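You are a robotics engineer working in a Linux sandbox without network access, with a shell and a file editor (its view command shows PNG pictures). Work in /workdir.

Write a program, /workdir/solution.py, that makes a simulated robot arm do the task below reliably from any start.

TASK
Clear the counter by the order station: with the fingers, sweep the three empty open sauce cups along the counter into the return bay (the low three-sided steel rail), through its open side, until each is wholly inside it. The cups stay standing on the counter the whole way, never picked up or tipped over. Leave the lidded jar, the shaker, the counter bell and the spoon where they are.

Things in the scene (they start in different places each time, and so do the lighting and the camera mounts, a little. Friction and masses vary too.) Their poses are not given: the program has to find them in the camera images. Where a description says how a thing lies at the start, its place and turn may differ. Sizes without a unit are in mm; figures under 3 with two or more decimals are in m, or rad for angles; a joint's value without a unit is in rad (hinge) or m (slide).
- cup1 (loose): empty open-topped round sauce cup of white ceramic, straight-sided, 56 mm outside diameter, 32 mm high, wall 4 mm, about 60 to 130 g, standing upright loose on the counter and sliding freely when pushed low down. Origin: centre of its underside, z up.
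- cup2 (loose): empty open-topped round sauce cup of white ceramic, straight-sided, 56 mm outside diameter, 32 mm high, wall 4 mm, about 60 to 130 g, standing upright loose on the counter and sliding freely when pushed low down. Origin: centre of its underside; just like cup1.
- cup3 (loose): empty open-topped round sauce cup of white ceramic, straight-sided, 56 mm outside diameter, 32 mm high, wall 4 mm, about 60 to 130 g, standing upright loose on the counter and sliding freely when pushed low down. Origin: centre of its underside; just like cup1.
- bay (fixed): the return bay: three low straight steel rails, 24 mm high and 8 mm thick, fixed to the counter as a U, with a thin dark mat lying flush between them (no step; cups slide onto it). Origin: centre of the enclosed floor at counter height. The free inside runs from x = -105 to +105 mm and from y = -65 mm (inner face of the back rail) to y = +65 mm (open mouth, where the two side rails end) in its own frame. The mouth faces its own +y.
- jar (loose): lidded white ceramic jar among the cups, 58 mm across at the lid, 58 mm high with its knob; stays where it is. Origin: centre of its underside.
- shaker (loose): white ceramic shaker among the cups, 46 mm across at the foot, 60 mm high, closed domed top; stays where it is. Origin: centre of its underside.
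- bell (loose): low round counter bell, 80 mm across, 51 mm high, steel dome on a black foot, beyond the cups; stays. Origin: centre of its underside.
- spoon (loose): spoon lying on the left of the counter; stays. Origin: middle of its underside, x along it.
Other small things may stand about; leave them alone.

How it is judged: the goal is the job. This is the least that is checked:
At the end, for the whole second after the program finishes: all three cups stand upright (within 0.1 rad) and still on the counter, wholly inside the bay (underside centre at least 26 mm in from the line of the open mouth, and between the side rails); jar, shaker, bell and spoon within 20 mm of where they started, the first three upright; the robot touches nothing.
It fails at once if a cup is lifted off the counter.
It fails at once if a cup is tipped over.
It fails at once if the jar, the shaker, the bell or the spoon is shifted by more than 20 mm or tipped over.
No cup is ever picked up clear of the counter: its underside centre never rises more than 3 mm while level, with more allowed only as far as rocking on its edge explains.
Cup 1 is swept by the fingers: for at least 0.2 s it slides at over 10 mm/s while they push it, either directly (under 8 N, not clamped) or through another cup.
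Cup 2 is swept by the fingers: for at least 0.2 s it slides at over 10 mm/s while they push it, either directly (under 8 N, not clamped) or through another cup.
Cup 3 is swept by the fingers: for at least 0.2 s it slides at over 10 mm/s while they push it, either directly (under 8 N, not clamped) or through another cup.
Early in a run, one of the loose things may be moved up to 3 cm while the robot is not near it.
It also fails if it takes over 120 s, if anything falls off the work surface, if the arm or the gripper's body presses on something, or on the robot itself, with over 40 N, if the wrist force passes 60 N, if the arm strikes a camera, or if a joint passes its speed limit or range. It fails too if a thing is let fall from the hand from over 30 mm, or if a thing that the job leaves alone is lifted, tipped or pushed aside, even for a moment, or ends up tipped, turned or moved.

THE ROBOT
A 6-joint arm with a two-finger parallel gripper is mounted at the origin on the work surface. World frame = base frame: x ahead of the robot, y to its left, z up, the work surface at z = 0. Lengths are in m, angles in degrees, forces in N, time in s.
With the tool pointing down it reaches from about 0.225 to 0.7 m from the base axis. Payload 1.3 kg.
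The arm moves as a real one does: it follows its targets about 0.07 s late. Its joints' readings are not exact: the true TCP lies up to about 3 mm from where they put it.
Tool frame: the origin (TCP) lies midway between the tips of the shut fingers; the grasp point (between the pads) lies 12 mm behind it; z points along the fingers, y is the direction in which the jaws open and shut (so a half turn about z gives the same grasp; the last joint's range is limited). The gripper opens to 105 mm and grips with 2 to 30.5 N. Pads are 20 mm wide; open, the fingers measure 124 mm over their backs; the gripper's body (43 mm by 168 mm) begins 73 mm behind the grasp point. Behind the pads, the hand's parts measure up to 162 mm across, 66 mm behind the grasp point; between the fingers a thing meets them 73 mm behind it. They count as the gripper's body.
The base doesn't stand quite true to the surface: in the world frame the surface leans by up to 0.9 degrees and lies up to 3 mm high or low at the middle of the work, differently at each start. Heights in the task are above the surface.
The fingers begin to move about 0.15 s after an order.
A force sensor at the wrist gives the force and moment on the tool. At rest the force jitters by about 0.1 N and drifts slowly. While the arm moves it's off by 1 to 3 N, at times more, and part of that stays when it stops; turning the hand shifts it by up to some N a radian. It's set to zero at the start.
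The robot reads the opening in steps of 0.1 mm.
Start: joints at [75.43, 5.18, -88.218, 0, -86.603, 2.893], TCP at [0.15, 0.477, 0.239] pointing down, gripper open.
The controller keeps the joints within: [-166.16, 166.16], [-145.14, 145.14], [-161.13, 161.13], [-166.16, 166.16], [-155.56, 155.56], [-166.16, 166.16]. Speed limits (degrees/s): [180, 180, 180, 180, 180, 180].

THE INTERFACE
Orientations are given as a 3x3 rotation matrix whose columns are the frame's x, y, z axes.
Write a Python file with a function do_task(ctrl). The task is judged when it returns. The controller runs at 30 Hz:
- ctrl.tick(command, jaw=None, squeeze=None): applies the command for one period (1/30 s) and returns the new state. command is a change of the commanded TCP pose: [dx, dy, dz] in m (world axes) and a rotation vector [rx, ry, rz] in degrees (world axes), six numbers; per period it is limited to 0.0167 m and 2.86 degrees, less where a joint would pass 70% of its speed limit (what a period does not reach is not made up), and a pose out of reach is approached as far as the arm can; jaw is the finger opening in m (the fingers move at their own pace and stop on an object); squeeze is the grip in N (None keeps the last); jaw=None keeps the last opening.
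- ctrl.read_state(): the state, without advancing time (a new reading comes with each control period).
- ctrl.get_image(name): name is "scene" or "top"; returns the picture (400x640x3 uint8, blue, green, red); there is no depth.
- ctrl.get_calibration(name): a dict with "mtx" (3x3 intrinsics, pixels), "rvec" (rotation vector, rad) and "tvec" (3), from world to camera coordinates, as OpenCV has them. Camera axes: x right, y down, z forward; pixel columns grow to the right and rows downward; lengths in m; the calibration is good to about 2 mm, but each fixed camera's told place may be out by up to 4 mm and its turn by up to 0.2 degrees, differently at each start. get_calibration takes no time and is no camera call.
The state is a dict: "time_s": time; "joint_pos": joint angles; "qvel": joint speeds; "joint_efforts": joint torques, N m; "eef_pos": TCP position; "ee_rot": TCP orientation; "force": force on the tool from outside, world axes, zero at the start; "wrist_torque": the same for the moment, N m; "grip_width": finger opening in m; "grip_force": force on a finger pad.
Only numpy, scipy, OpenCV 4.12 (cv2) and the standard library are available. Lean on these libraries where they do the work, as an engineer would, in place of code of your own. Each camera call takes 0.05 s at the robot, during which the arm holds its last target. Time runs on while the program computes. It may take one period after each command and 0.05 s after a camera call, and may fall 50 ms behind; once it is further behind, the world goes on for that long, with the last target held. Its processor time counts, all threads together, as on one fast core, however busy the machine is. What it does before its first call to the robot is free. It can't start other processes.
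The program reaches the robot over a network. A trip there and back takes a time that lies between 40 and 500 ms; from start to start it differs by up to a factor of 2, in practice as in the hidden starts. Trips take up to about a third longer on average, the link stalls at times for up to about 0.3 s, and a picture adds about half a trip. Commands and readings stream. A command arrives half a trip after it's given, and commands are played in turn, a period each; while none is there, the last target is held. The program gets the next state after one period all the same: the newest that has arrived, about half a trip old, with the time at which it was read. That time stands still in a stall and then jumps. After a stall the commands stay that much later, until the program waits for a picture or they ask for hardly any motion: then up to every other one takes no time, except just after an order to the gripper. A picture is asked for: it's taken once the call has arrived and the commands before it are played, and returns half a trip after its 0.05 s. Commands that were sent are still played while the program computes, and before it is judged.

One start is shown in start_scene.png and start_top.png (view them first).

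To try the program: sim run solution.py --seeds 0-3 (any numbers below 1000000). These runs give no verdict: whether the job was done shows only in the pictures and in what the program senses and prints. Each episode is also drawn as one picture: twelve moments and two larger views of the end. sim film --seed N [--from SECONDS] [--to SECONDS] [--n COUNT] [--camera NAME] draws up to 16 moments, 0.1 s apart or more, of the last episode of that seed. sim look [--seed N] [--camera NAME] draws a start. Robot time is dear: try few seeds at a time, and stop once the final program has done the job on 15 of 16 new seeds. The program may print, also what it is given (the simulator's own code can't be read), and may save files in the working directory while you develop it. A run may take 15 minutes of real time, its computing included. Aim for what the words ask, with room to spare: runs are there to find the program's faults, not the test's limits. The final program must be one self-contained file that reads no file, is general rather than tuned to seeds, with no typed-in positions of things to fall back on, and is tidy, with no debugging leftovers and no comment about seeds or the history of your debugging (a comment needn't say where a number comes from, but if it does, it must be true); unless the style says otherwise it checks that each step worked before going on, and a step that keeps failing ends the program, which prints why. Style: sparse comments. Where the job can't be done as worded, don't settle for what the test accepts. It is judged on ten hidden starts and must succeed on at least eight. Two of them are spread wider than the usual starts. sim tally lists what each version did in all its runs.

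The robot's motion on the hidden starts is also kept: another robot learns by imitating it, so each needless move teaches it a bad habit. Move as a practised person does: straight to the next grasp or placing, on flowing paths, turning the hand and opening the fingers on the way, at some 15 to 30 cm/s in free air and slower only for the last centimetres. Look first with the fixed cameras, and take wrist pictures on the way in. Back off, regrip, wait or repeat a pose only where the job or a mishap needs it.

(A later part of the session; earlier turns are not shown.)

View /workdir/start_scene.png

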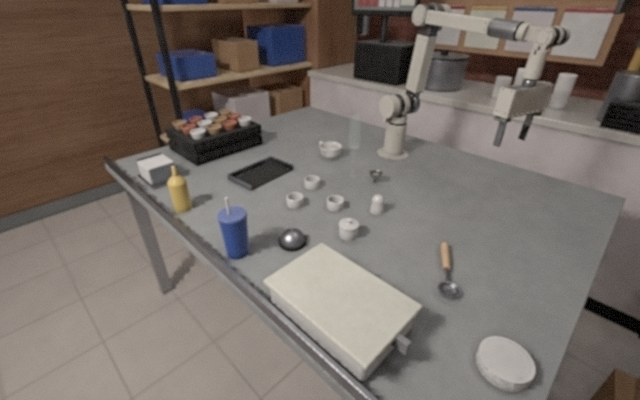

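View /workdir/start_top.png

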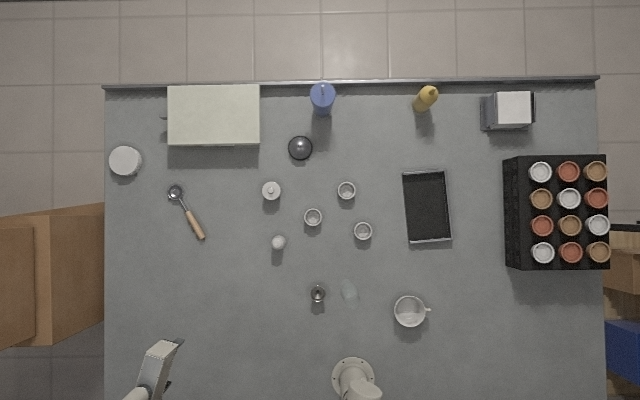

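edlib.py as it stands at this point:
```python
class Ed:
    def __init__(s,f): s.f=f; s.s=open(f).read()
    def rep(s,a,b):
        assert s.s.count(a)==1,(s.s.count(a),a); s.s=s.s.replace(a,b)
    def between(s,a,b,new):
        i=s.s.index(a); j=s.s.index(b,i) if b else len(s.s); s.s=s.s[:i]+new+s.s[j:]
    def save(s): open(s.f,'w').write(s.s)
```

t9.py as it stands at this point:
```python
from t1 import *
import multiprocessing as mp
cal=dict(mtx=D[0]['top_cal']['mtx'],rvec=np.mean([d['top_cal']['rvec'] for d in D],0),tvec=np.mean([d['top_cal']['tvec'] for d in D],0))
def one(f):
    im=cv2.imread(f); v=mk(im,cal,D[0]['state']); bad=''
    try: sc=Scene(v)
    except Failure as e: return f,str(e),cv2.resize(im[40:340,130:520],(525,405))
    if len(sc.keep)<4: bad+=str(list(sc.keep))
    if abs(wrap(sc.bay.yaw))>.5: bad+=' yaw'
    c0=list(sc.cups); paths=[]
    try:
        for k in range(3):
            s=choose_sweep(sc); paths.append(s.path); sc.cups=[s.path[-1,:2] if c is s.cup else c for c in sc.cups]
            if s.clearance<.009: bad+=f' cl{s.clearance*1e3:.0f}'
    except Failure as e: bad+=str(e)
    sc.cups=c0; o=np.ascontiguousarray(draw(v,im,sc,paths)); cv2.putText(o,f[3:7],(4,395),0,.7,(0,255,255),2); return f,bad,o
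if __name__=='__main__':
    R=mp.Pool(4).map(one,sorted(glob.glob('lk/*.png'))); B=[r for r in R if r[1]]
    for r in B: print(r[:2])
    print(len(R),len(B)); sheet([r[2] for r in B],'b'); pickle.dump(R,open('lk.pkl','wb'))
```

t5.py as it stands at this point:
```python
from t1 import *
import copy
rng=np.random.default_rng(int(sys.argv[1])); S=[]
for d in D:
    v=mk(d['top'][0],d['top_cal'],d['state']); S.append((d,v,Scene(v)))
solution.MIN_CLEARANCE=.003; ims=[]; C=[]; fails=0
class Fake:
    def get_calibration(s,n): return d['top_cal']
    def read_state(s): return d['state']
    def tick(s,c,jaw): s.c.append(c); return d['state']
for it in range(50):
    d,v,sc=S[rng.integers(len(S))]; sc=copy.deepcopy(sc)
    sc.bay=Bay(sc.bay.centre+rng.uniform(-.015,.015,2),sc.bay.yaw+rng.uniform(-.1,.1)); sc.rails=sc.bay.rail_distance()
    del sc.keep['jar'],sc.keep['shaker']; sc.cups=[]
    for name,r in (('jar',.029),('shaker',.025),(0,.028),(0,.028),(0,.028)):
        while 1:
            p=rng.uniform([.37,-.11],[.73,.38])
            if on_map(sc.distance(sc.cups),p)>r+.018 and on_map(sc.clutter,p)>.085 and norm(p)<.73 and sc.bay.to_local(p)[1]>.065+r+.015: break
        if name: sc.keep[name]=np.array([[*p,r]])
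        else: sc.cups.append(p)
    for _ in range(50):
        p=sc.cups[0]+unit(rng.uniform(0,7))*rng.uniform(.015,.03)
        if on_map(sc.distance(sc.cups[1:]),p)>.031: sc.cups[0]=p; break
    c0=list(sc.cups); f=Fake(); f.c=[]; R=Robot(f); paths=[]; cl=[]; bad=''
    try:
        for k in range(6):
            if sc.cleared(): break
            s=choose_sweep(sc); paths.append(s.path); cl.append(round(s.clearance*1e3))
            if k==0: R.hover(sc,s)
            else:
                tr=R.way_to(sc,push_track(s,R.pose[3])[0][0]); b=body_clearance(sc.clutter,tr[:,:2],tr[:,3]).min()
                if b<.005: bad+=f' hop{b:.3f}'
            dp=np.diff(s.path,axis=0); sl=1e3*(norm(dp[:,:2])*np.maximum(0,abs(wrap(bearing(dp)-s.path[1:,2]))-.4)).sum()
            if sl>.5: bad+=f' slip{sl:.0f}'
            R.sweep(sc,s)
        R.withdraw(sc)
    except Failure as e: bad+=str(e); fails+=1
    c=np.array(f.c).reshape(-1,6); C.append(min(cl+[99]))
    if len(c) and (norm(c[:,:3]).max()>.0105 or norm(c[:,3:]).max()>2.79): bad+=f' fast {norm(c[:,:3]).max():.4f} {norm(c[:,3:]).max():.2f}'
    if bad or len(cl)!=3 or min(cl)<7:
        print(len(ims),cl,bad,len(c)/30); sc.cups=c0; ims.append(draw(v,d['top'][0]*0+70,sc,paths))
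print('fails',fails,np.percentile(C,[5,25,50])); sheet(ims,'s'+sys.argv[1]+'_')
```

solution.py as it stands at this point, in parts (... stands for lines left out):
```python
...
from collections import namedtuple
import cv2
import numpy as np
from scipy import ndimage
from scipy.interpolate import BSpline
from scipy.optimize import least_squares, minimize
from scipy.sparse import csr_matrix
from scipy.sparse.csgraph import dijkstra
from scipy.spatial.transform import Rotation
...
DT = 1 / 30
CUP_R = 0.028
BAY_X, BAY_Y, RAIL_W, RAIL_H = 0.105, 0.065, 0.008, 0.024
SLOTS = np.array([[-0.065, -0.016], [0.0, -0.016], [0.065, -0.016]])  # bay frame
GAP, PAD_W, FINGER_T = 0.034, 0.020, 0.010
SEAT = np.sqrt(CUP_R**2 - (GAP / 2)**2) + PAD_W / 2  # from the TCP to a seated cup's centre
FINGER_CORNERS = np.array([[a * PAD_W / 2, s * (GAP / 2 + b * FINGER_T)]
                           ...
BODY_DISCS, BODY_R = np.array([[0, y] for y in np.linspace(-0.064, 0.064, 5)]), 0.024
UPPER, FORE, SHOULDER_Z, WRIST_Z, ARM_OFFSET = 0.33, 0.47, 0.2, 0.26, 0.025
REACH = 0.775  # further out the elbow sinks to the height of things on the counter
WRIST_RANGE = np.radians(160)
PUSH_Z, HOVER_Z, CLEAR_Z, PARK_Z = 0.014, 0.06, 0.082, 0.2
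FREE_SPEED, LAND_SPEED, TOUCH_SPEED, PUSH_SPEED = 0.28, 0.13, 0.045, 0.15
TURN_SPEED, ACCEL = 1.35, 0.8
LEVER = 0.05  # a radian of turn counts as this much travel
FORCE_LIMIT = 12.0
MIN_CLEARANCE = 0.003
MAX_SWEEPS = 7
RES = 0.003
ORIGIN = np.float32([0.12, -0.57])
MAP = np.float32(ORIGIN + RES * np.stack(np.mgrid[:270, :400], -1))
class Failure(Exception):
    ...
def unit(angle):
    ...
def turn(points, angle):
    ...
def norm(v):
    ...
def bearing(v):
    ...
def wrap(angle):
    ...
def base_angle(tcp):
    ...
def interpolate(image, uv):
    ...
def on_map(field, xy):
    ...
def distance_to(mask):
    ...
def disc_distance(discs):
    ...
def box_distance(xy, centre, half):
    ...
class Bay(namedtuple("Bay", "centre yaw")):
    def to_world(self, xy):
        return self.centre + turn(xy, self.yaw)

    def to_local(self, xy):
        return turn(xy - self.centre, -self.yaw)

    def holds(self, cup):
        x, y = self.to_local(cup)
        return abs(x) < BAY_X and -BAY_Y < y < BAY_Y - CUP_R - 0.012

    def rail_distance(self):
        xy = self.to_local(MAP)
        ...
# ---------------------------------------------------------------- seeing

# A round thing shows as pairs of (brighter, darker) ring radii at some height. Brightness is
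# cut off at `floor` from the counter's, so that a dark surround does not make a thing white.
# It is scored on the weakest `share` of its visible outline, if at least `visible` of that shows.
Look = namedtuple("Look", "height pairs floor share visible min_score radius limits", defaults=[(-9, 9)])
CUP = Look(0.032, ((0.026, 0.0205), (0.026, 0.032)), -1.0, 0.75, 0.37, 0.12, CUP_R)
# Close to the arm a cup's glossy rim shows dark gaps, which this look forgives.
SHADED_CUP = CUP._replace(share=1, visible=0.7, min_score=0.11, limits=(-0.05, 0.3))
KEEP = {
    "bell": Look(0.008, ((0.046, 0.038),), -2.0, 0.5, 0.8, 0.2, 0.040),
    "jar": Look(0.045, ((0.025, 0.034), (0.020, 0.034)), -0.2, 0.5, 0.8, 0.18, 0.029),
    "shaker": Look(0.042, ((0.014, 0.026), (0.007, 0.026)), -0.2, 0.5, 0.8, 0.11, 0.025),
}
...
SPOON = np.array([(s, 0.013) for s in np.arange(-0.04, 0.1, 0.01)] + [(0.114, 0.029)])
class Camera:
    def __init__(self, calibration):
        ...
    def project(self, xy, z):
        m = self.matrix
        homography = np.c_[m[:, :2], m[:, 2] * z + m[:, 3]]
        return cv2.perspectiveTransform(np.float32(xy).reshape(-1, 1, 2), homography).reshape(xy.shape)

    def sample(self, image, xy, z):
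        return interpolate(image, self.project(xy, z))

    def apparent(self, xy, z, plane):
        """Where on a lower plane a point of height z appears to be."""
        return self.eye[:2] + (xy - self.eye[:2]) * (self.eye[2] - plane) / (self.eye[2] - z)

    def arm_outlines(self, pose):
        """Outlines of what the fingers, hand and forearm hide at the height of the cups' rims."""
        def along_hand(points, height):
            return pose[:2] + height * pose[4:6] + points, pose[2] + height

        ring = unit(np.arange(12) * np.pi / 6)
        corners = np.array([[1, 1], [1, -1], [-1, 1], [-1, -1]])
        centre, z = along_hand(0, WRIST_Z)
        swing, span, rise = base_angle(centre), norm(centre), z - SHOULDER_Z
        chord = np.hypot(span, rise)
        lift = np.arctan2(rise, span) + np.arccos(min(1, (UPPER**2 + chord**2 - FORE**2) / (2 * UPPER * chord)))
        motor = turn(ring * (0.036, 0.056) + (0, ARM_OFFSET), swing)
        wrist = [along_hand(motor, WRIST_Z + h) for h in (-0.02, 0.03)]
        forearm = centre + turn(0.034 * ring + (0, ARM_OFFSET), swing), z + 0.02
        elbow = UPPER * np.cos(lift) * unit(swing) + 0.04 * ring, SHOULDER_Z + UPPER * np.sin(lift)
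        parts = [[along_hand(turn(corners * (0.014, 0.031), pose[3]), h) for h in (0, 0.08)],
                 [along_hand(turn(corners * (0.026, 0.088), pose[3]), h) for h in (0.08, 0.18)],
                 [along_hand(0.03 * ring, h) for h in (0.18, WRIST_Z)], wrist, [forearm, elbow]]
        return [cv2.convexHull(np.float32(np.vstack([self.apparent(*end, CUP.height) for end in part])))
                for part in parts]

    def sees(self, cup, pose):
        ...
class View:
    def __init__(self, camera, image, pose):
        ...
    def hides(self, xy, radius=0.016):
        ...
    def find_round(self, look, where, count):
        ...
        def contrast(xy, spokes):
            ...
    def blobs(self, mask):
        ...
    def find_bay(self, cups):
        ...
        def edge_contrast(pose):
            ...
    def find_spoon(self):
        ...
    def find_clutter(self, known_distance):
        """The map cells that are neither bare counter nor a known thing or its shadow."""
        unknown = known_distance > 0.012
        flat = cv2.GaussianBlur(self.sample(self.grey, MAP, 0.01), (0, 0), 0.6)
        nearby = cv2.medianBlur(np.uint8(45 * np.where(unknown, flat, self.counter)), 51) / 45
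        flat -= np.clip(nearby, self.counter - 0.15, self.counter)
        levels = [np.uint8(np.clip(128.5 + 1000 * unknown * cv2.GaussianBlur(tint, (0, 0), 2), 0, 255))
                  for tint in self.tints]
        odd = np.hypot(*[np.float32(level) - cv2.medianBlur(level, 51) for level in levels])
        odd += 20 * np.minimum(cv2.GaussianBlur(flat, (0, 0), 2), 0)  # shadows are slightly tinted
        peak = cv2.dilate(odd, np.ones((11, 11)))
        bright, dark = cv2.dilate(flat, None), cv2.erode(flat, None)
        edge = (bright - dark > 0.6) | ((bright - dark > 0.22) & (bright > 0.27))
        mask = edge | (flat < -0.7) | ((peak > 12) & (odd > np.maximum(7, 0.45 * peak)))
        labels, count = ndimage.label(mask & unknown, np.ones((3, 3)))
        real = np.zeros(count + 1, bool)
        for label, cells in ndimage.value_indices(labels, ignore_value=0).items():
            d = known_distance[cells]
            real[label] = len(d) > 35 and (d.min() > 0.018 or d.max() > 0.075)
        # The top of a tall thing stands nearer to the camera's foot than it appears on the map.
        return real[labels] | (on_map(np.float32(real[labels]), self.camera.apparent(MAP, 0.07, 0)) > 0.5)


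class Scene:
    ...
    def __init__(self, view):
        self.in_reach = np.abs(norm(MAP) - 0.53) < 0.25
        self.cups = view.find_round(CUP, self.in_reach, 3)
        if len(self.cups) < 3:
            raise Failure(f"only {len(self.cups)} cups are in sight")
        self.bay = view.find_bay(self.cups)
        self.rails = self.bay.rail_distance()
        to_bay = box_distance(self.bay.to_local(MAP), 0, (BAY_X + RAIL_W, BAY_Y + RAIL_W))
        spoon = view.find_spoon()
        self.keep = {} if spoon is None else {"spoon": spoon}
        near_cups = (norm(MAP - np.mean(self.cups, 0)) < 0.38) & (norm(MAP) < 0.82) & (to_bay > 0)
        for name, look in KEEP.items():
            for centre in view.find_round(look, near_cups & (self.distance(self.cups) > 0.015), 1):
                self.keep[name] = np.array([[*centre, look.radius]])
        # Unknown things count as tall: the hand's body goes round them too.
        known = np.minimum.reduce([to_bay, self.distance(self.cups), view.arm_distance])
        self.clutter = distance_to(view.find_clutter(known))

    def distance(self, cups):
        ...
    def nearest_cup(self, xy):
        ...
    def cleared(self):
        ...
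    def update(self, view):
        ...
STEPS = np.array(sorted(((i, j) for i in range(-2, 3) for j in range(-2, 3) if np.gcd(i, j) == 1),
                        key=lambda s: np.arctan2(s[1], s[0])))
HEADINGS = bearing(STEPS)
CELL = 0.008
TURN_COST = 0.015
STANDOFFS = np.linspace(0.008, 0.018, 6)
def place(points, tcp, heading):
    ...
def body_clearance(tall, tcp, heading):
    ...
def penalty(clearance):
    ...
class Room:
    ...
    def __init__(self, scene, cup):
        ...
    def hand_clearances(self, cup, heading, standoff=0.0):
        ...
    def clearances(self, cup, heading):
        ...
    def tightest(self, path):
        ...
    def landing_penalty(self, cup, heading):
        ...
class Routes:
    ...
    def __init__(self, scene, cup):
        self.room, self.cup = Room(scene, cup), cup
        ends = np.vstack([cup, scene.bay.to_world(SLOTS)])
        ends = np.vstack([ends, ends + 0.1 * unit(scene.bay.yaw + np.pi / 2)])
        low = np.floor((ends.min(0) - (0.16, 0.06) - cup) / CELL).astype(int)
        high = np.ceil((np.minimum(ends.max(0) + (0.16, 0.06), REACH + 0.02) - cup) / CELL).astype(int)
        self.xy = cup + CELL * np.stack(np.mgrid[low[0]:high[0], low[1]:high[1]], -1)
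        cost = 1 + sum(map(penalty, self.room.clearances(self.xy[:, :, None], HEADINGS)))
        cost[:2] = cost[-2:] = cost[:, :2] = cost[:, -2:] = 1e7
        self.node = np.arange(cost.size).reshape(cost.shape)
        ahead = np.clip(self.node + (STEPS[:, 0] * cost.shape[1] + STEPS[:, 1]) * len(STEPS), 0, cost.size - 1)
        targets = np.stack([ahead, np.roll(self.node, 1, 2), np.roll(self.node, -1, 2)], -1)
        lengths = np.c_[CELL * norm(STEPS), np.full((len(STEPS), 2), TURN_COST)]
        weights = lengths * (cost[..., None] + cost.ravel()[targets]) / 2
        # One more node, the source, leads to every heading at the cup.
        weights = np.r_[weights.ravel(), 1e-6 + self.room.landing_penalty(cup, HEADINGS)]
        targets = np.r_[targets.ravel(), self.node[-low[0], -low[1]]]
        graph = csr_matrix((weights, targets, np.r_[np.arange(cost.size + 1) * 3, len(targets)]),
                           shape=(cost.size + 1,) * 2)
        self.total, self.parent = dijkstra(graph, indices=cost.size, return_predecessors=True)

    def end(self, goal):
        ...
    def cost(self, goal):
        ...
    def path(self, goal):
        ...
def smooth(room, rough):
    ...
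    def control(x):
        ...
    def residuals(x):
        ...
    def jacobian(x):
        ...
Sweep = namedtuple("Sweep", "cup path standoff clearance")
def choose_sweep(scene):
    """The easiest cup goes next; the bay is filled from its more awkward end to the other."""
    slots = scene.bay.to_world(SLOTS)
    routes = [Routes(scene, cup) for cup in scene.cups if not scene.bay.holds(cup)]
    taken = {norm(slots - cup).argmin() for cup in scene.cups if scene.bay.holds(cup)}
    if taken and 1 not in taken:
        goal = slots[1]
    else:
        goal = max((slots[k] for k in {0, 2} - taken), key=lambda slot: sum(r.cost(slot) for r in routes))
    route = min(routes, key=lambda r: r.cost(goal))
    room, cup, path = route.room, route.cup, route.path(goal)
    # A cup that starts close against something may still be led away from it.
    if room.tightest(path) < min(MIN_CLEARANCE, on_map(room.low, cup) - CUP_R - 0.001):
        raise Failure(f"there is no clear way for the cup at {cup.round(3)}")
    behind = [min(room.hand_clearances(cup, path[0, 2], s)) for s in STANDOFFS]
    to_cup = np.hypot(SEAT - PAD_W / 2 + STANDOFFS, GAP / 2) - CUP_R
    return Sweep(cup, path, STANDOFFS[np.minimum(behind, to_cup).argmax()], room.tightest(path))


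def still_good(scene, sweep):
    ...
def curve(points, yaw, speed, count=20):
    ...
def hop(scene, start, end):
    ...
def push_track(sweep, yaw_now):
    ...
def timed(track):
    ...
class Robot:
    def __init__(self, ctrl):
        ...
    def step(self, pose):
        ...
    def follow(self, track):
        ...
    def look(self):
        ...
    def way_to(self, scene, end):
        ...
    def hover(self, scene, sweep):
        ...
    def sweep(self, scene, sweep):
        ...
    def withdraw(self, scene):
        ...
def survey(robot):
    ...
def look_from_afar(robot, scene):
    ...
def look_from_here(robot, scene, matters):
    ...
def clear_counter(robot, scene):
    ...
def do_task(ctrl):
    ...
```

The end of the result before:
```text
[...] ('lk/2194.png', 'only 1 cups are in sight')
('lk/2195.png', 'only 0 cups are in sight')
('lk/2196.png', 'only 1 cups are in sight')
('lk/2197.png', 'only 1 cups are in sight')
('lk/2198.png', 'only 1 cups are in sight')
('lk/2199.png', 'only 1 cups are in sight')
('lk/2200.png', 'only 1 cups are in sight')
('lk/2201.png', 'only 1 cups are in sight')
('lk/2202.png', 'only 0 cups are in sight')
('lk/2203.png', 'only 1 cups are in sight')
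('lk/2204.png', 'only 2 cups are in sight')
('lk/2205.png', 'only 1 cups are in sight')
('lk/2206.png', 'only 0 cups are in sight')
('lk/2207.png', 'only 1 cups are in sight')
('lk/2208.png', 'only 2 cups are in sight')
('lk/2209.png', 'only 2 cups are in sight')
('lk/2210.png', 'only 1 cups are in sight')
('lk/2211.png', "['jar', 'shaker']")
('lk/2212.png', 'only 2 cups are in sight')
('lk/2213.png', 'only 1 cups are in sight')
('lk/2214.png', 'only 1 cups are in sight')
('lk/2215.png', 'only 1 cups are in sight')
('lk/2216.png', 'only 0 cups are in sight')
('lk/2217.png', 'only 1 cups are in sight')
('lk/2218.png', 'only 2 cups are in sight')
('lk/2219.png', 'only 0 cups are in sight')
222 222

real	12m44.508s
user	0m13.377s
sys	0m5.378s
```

```bash
cd /workdir; python3 - <<'E'
from edlib import Ed
e=Ed('t9.py'); e.rep("np.mean([d['top_cal']['rvec'] for d in D],0)","Rotation.from_rotvec([d['top_cal']['rvec'] for d in D]).mean().as_rotvec()"); e.save()
e=Ed('solution.py')
e.between("        mats = []\n","            mats += ",'''        # Glare can lighten the mat, so it is judged against the counter right round it.
        shade = cv2.morphologyEx(flat, cv2.MORPH_BLACKHAT, np.ones((71, 71)))
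        mats = []
        for depth in (0.12, 0.2, 0.3, 0.45, 0.6, 0.8):
            dark = cv2.morphologyEx(np.uint8(shade > depth), cv2.MORPH_OPEN, np.ones((11, 11)))
''')
e.save()
E
OMP_NUM_THREADS=1 OPENBLAS_NUM_THREADS=1 python3 t9.py | tail -50
```

```text
('lk/2018.png', 'only 2 cups are in sight')
('lk/2125.png', "['spoon', 'bell', 'jar']")
('lk/2144.png', ' cl9')
('lk/2219.png', ' cl2')
222 4
```

```bash
cd /workdir; python3 - <<'E'
from t9 import *
R=pickle.load(open('lk.pkl','rb'))
sheet([r[2] for r in R if r[1]]+[r[2] for r in R[:2]],'b')
# bay fit: contrast of each side, to find the weakest fits
out=[]
for f,b,o in R:
    if 'only' in b: continue
    v=mk(cv2.imread(f),cal,D[0]['state']); cups=v.find_round(CUP,abs(norm(MAP)-.53)<.25,3); bay=v.find_bay(cups); al=np.linspace(-.85,.85,24); c=[]
    for nx,ny,z in ((1,0,RAIL_H),(-1,0,RAIL_H),(0,-1,RAIL_H),(0,1,0)):
        ed=np.c_[nx+abs(ny)*al,ny+abs(nx)*al]*(BAY_X,BAY_Y); a,i=v.sample(v.grey,bay.to_world(ed+.0025*np.array([[[nx,ny]],[[-nx,-ny]]])),z); c.append((a-i).mean())
    out.append((min(c),f,o))
out.sort(key=lambda x:x[0]); print([(round(float(a),2),f[3:7]) for a,f,_ in out[:12]]); sheet([o for *_,o in out[:6]],'w')
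cv2.imwrite('m.png',np.vstack([cv2.imread('b0.png'),cv2.imread('w0.png')]))
E
```

View /workdir/m.png

```text
[(0.14, '2123'), (0.14, '2006'), (0.14, '2030'), (0.17, '2218'), (0.2, '2210'), (0.25, '2040'), (0.33, '2213'), (0.38, '2054'), (0.41, '2143'), (0.46, '2080'), (0.48, '2015'), (0.49, '2136')]
```

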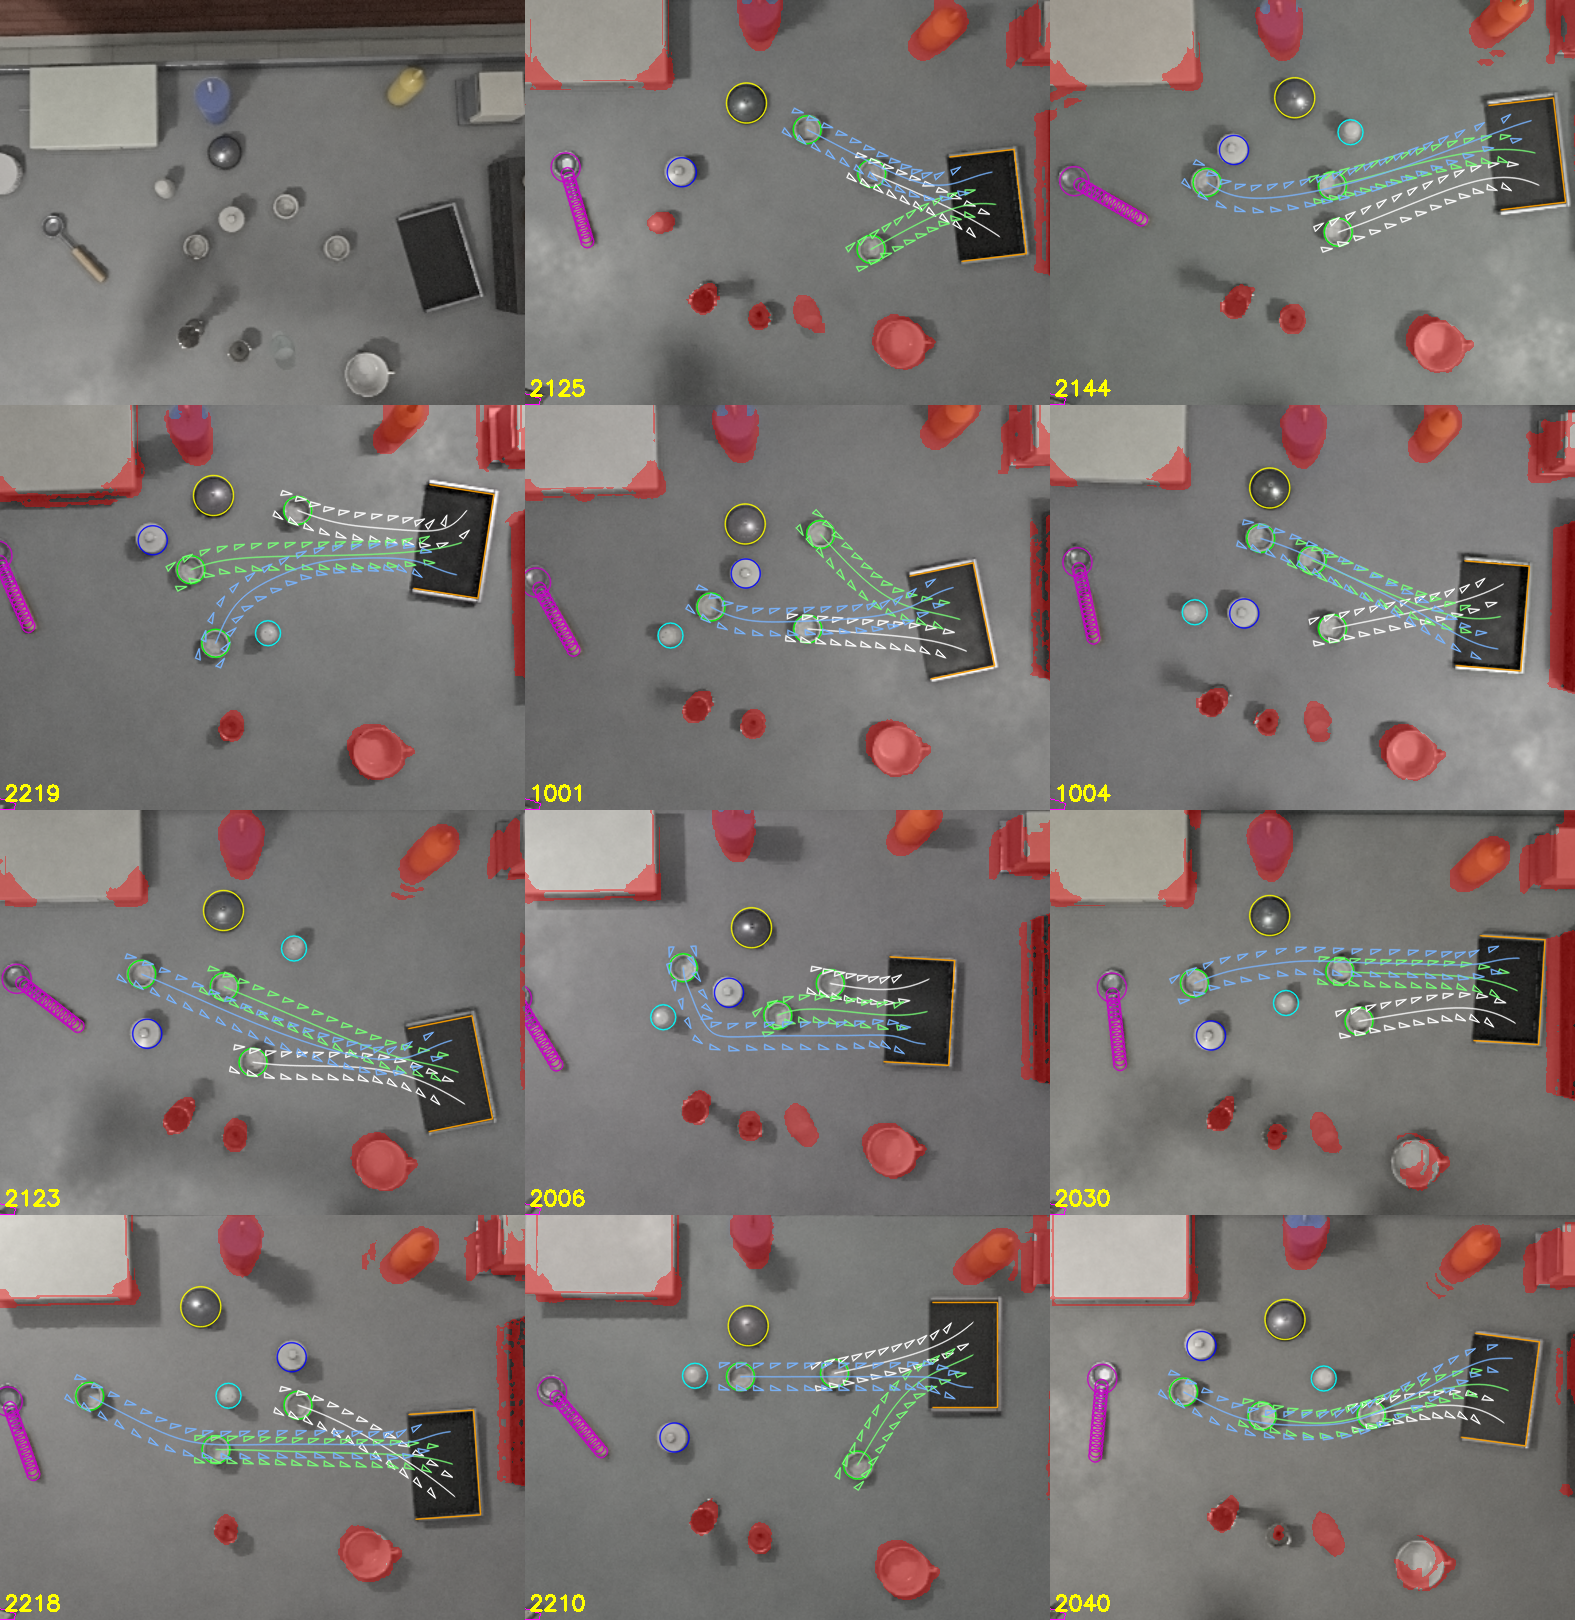

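```bash
cd /workdir; python3 - <<'E'
from edlib import Ed
e=Ed('solution.py')
e.rep("near_cups = (norm(MAP - np.mean(self.cups, 0)) < 0.38) & (norm(MAP) < 0.82) & (to_bay > 0)","before_bay = (self.bay.to_local(MAP)[..., 1] > 0) & (to_bay > 0) & (np.abs(norm(MAP) - 0.55) < 0.27)")
e.rep("look, near_cups &","look, before_bay &")
e.rep("        mask = edge | (flat < -0.7) | ((peak > 12) & (odd > np.maximum(7, 0.45 * peak)))\n","""        glow = 0.15 * cv2.dilate(odd, np.ones((31, 31)))
        mask = edge | (flat < -0.7) | ((peak > 12) & (odd > np.maximum(7, np.maximum(0.45 * peak, glow))))
""")
e.rep("        return real[labels] | (on_map(np.float32(real[labels]), self.camera.apparent(MAP, 0.07, 0)) > 0.5)","""        outward = MAP + 0.011 * unit(bearing(MAP - self.camera.eye[:2]))
        return real[labels] | (on_map(np.float32(real[labels]), outward) > 0.5)""")
e.rep("self.apparent(*end, CUP.height)","self.apparent(*end)")
e.between("    def apparent","    def arm_outlines",'''    def apparent(self, xy, z):
        """Where at the height of the cups' rims a point of height z appears to be."""
        return self.eye[:2] + (xy - self.eye[:2]) * (self.eye[2] - CUP.height) / (self.eye[2] - z)

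''')
e.rep("Outlines of what the fingers, hand and forearm hide at the height of the cups' rims.","Outlines of what the fingers, the hand and the forearm hide.")
e.rep('''        if len(self.cups) < 3:
            raise''','''        if len(self.cups) < 3:
            elsewhere = self.in_reach & (disc_distance([(*c, CUP_R) for c in self.cups]) > 0.02)
            self.cups += view.find_round(SHADED_CUP._replace(floor=-0.25), elsewhere, 3 - len(self.cups))
        if len(self.cups) < 3:
            raise''')
e.rep("# Close to the arm a cup's","# In the arm's shadow a cup's")
e.save()
E
cat > t10.py <<'E'
from t9 import *
def two(f):
    v=mk(cv2.imread(f),cal,D[0]['state']); w=abs(norm(MAP)-.53)<.25
    a=v.find_round(CUP,w,3); b=v.find_round(SHADED_CUP._replace(floor=-.25),w,3)
    return f,len(a),len(b),sum(min(norm(x-y) for y in a)>.005 for x in b)
if __name__=='__main__': print([r for r in mp.Pool(4).map(two,sorted(glob.glob('lk/*.png'))) if r[1:]!=(3,3,0)])
E
export OMP_NUM_THREADS=1 OPENBLAS_NUM_THREADS=1; python3 t10.py; python3 t9.py | tail -20; python3 - <<'E'
from t9 import *
R=pickle.load(open('lk.pkl','rb')); sheet([r[2] for r in R if r[0][3:7] in '2018 2125 2144 2219 2123 2040 2030 2218 2100 2101 2102 2103'],'b')
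E
```

View /workdir/b0.png

```text
[('lk/2018.png', 2, 3, np.int64(1))]
('lk/2144.png', ' cl9')
('lk/2219.png', ' cl2')
222 2
```

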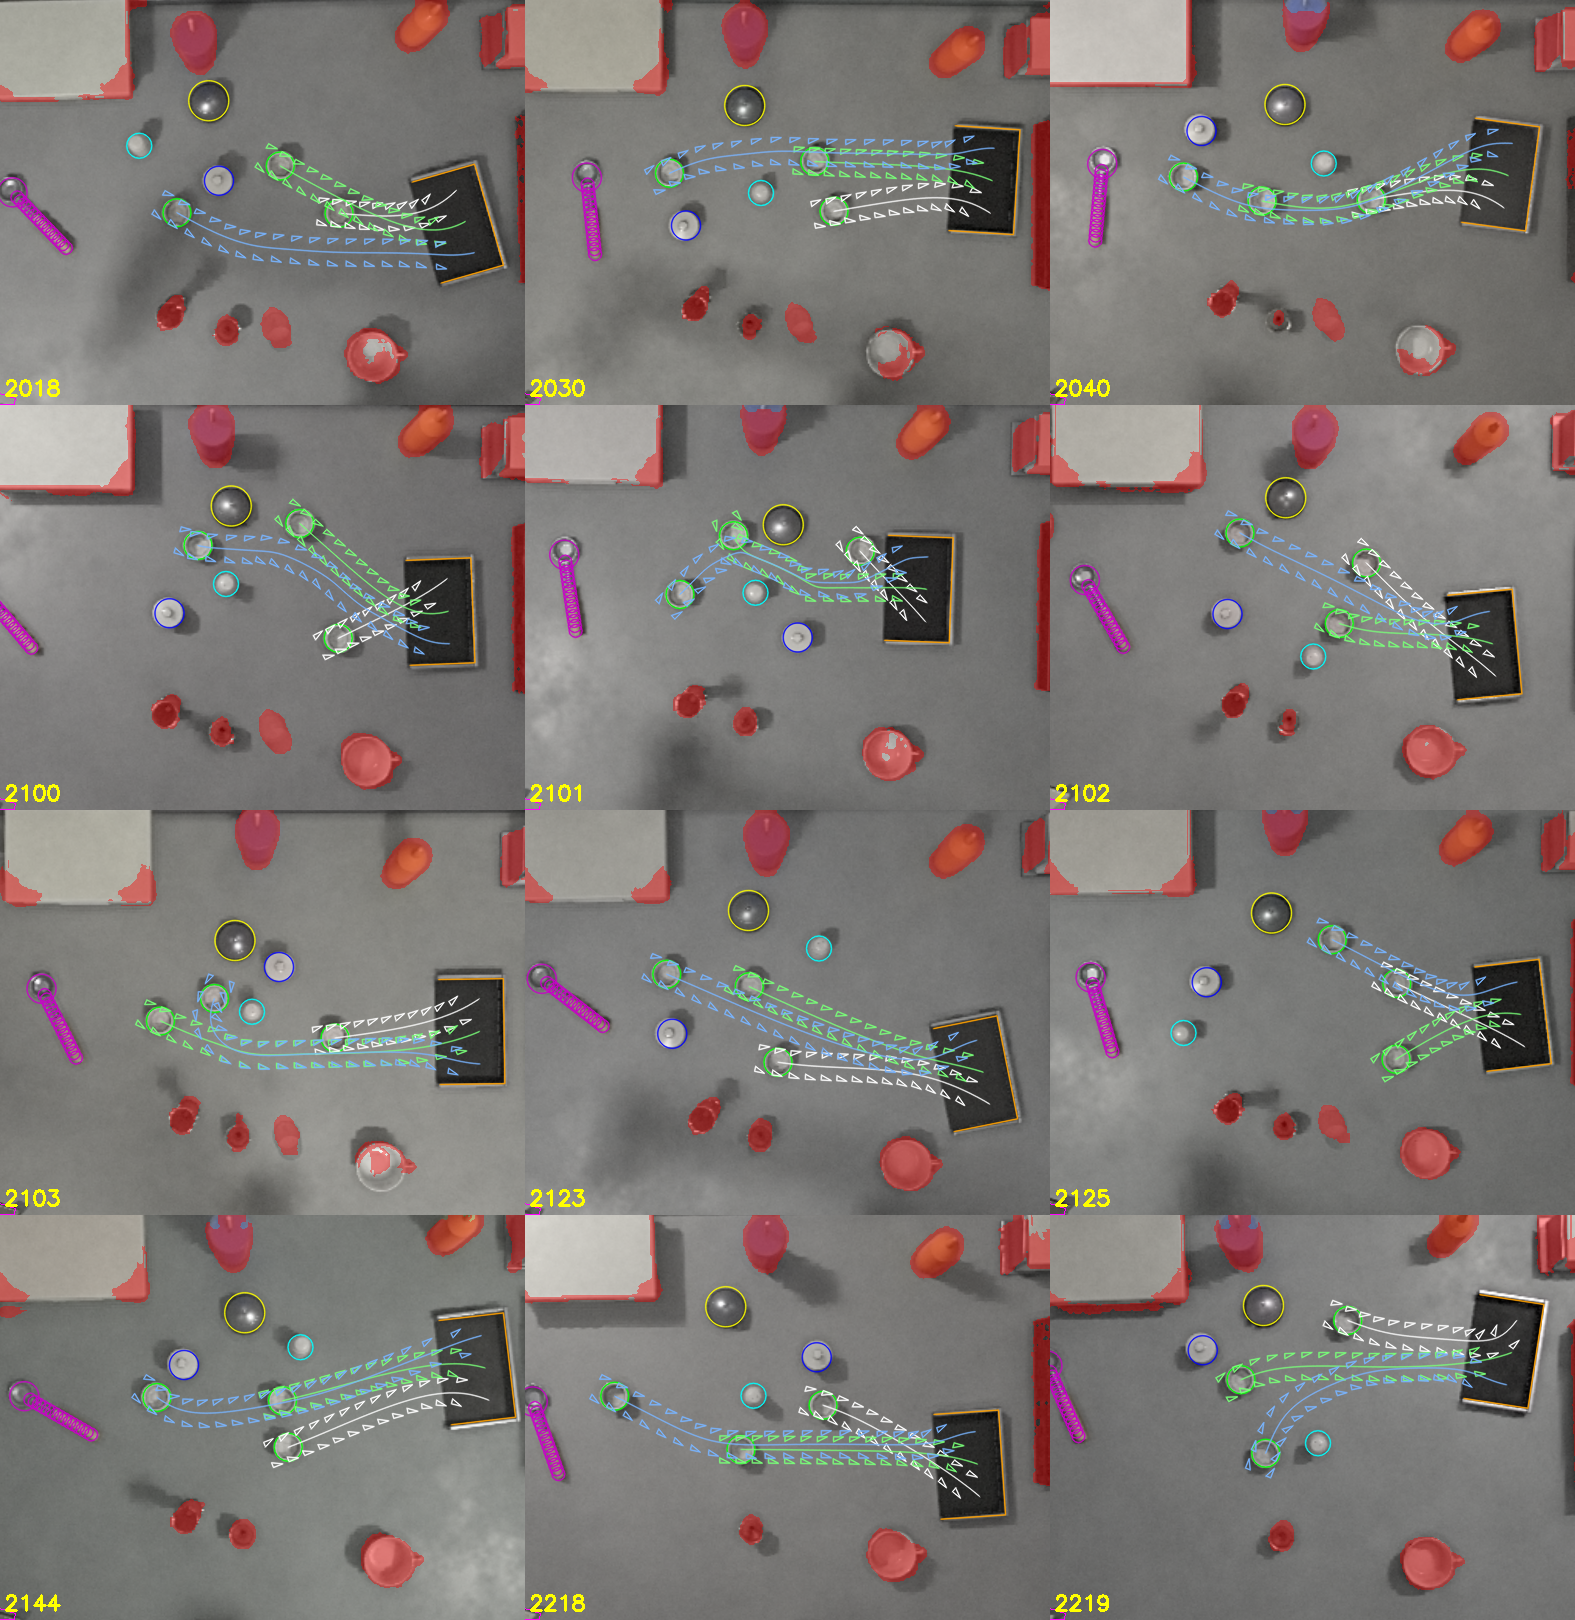

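```bash
cd /workdir; python3 - <<'E'
from edlib import Ed
e=Ed('solution.py')
e.between("SLOTS = ","\nGAP,",'''# Places for the cups in the bay's frame: a row, or a huddle if one end is out of reach.
ROW = np.array([[-0.065, -0.016], [0.0, -0.016], [0.065, -0.016]])
HUDDLE = np.array([[-0.068, -0.016], [-0.007, -0.022], [0.046, 0.012]])
''')
e.rep("    def holds(self",'''    def slots(self):
        row = self.to_world(ROW)
        if norm(row).max() < REACH:
            return row
        return self.to_world(HUDDLE * (np.sign(norm(row[2]) - norm(row[0])), 1))

    def holds(self''')
e.s=e.s.replace("scene.bay.to_world(SLOTS)","scene.bay.slots()")
e.save()
e=Ed('t5.py'); e.rep("Bay(sc.bay.centre+rng.uniform(-.015,.015,2),","Bay(rng.uniform([.61,-.36],[.67,-.28]),"); e.rep("range(50):\n    d,","range(20):\n    d,"); e.s=e.s.replace("if bad or len","if it<3 or bad or len"); e.save()
E
grep -n SLOTS solution.py; export OMP_NUM_THREADS=1 OPENBLAS_NUM_THREADS=1; python3 t5.py 3 > o51 2>&1 & python3 t5.py 4 > o52 2>&1; wait; cat o51 o52; python3 t9.py | tail
```

View /workdir/s3_0.png

```text
0 [16, 15, 14]  24.166666666666668
1 [13, 11, 13]  20.3
2 [13, 11, 13]  22.8
3 [13, 11, 6]  24.866666666666667
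fails 0 [ 8.85 11.   11.  ]
0 [16, 15, 14]  24.9
1 [13, 11, 13]  25.566666666666666
2 [13, 11, 13]  27.866666666666667
3 [13, 11] there is no clear way for the cup at [0.373 0.069] 13.566666666666666
fails 1 [10.95 11.   11.  ]
222 0
```

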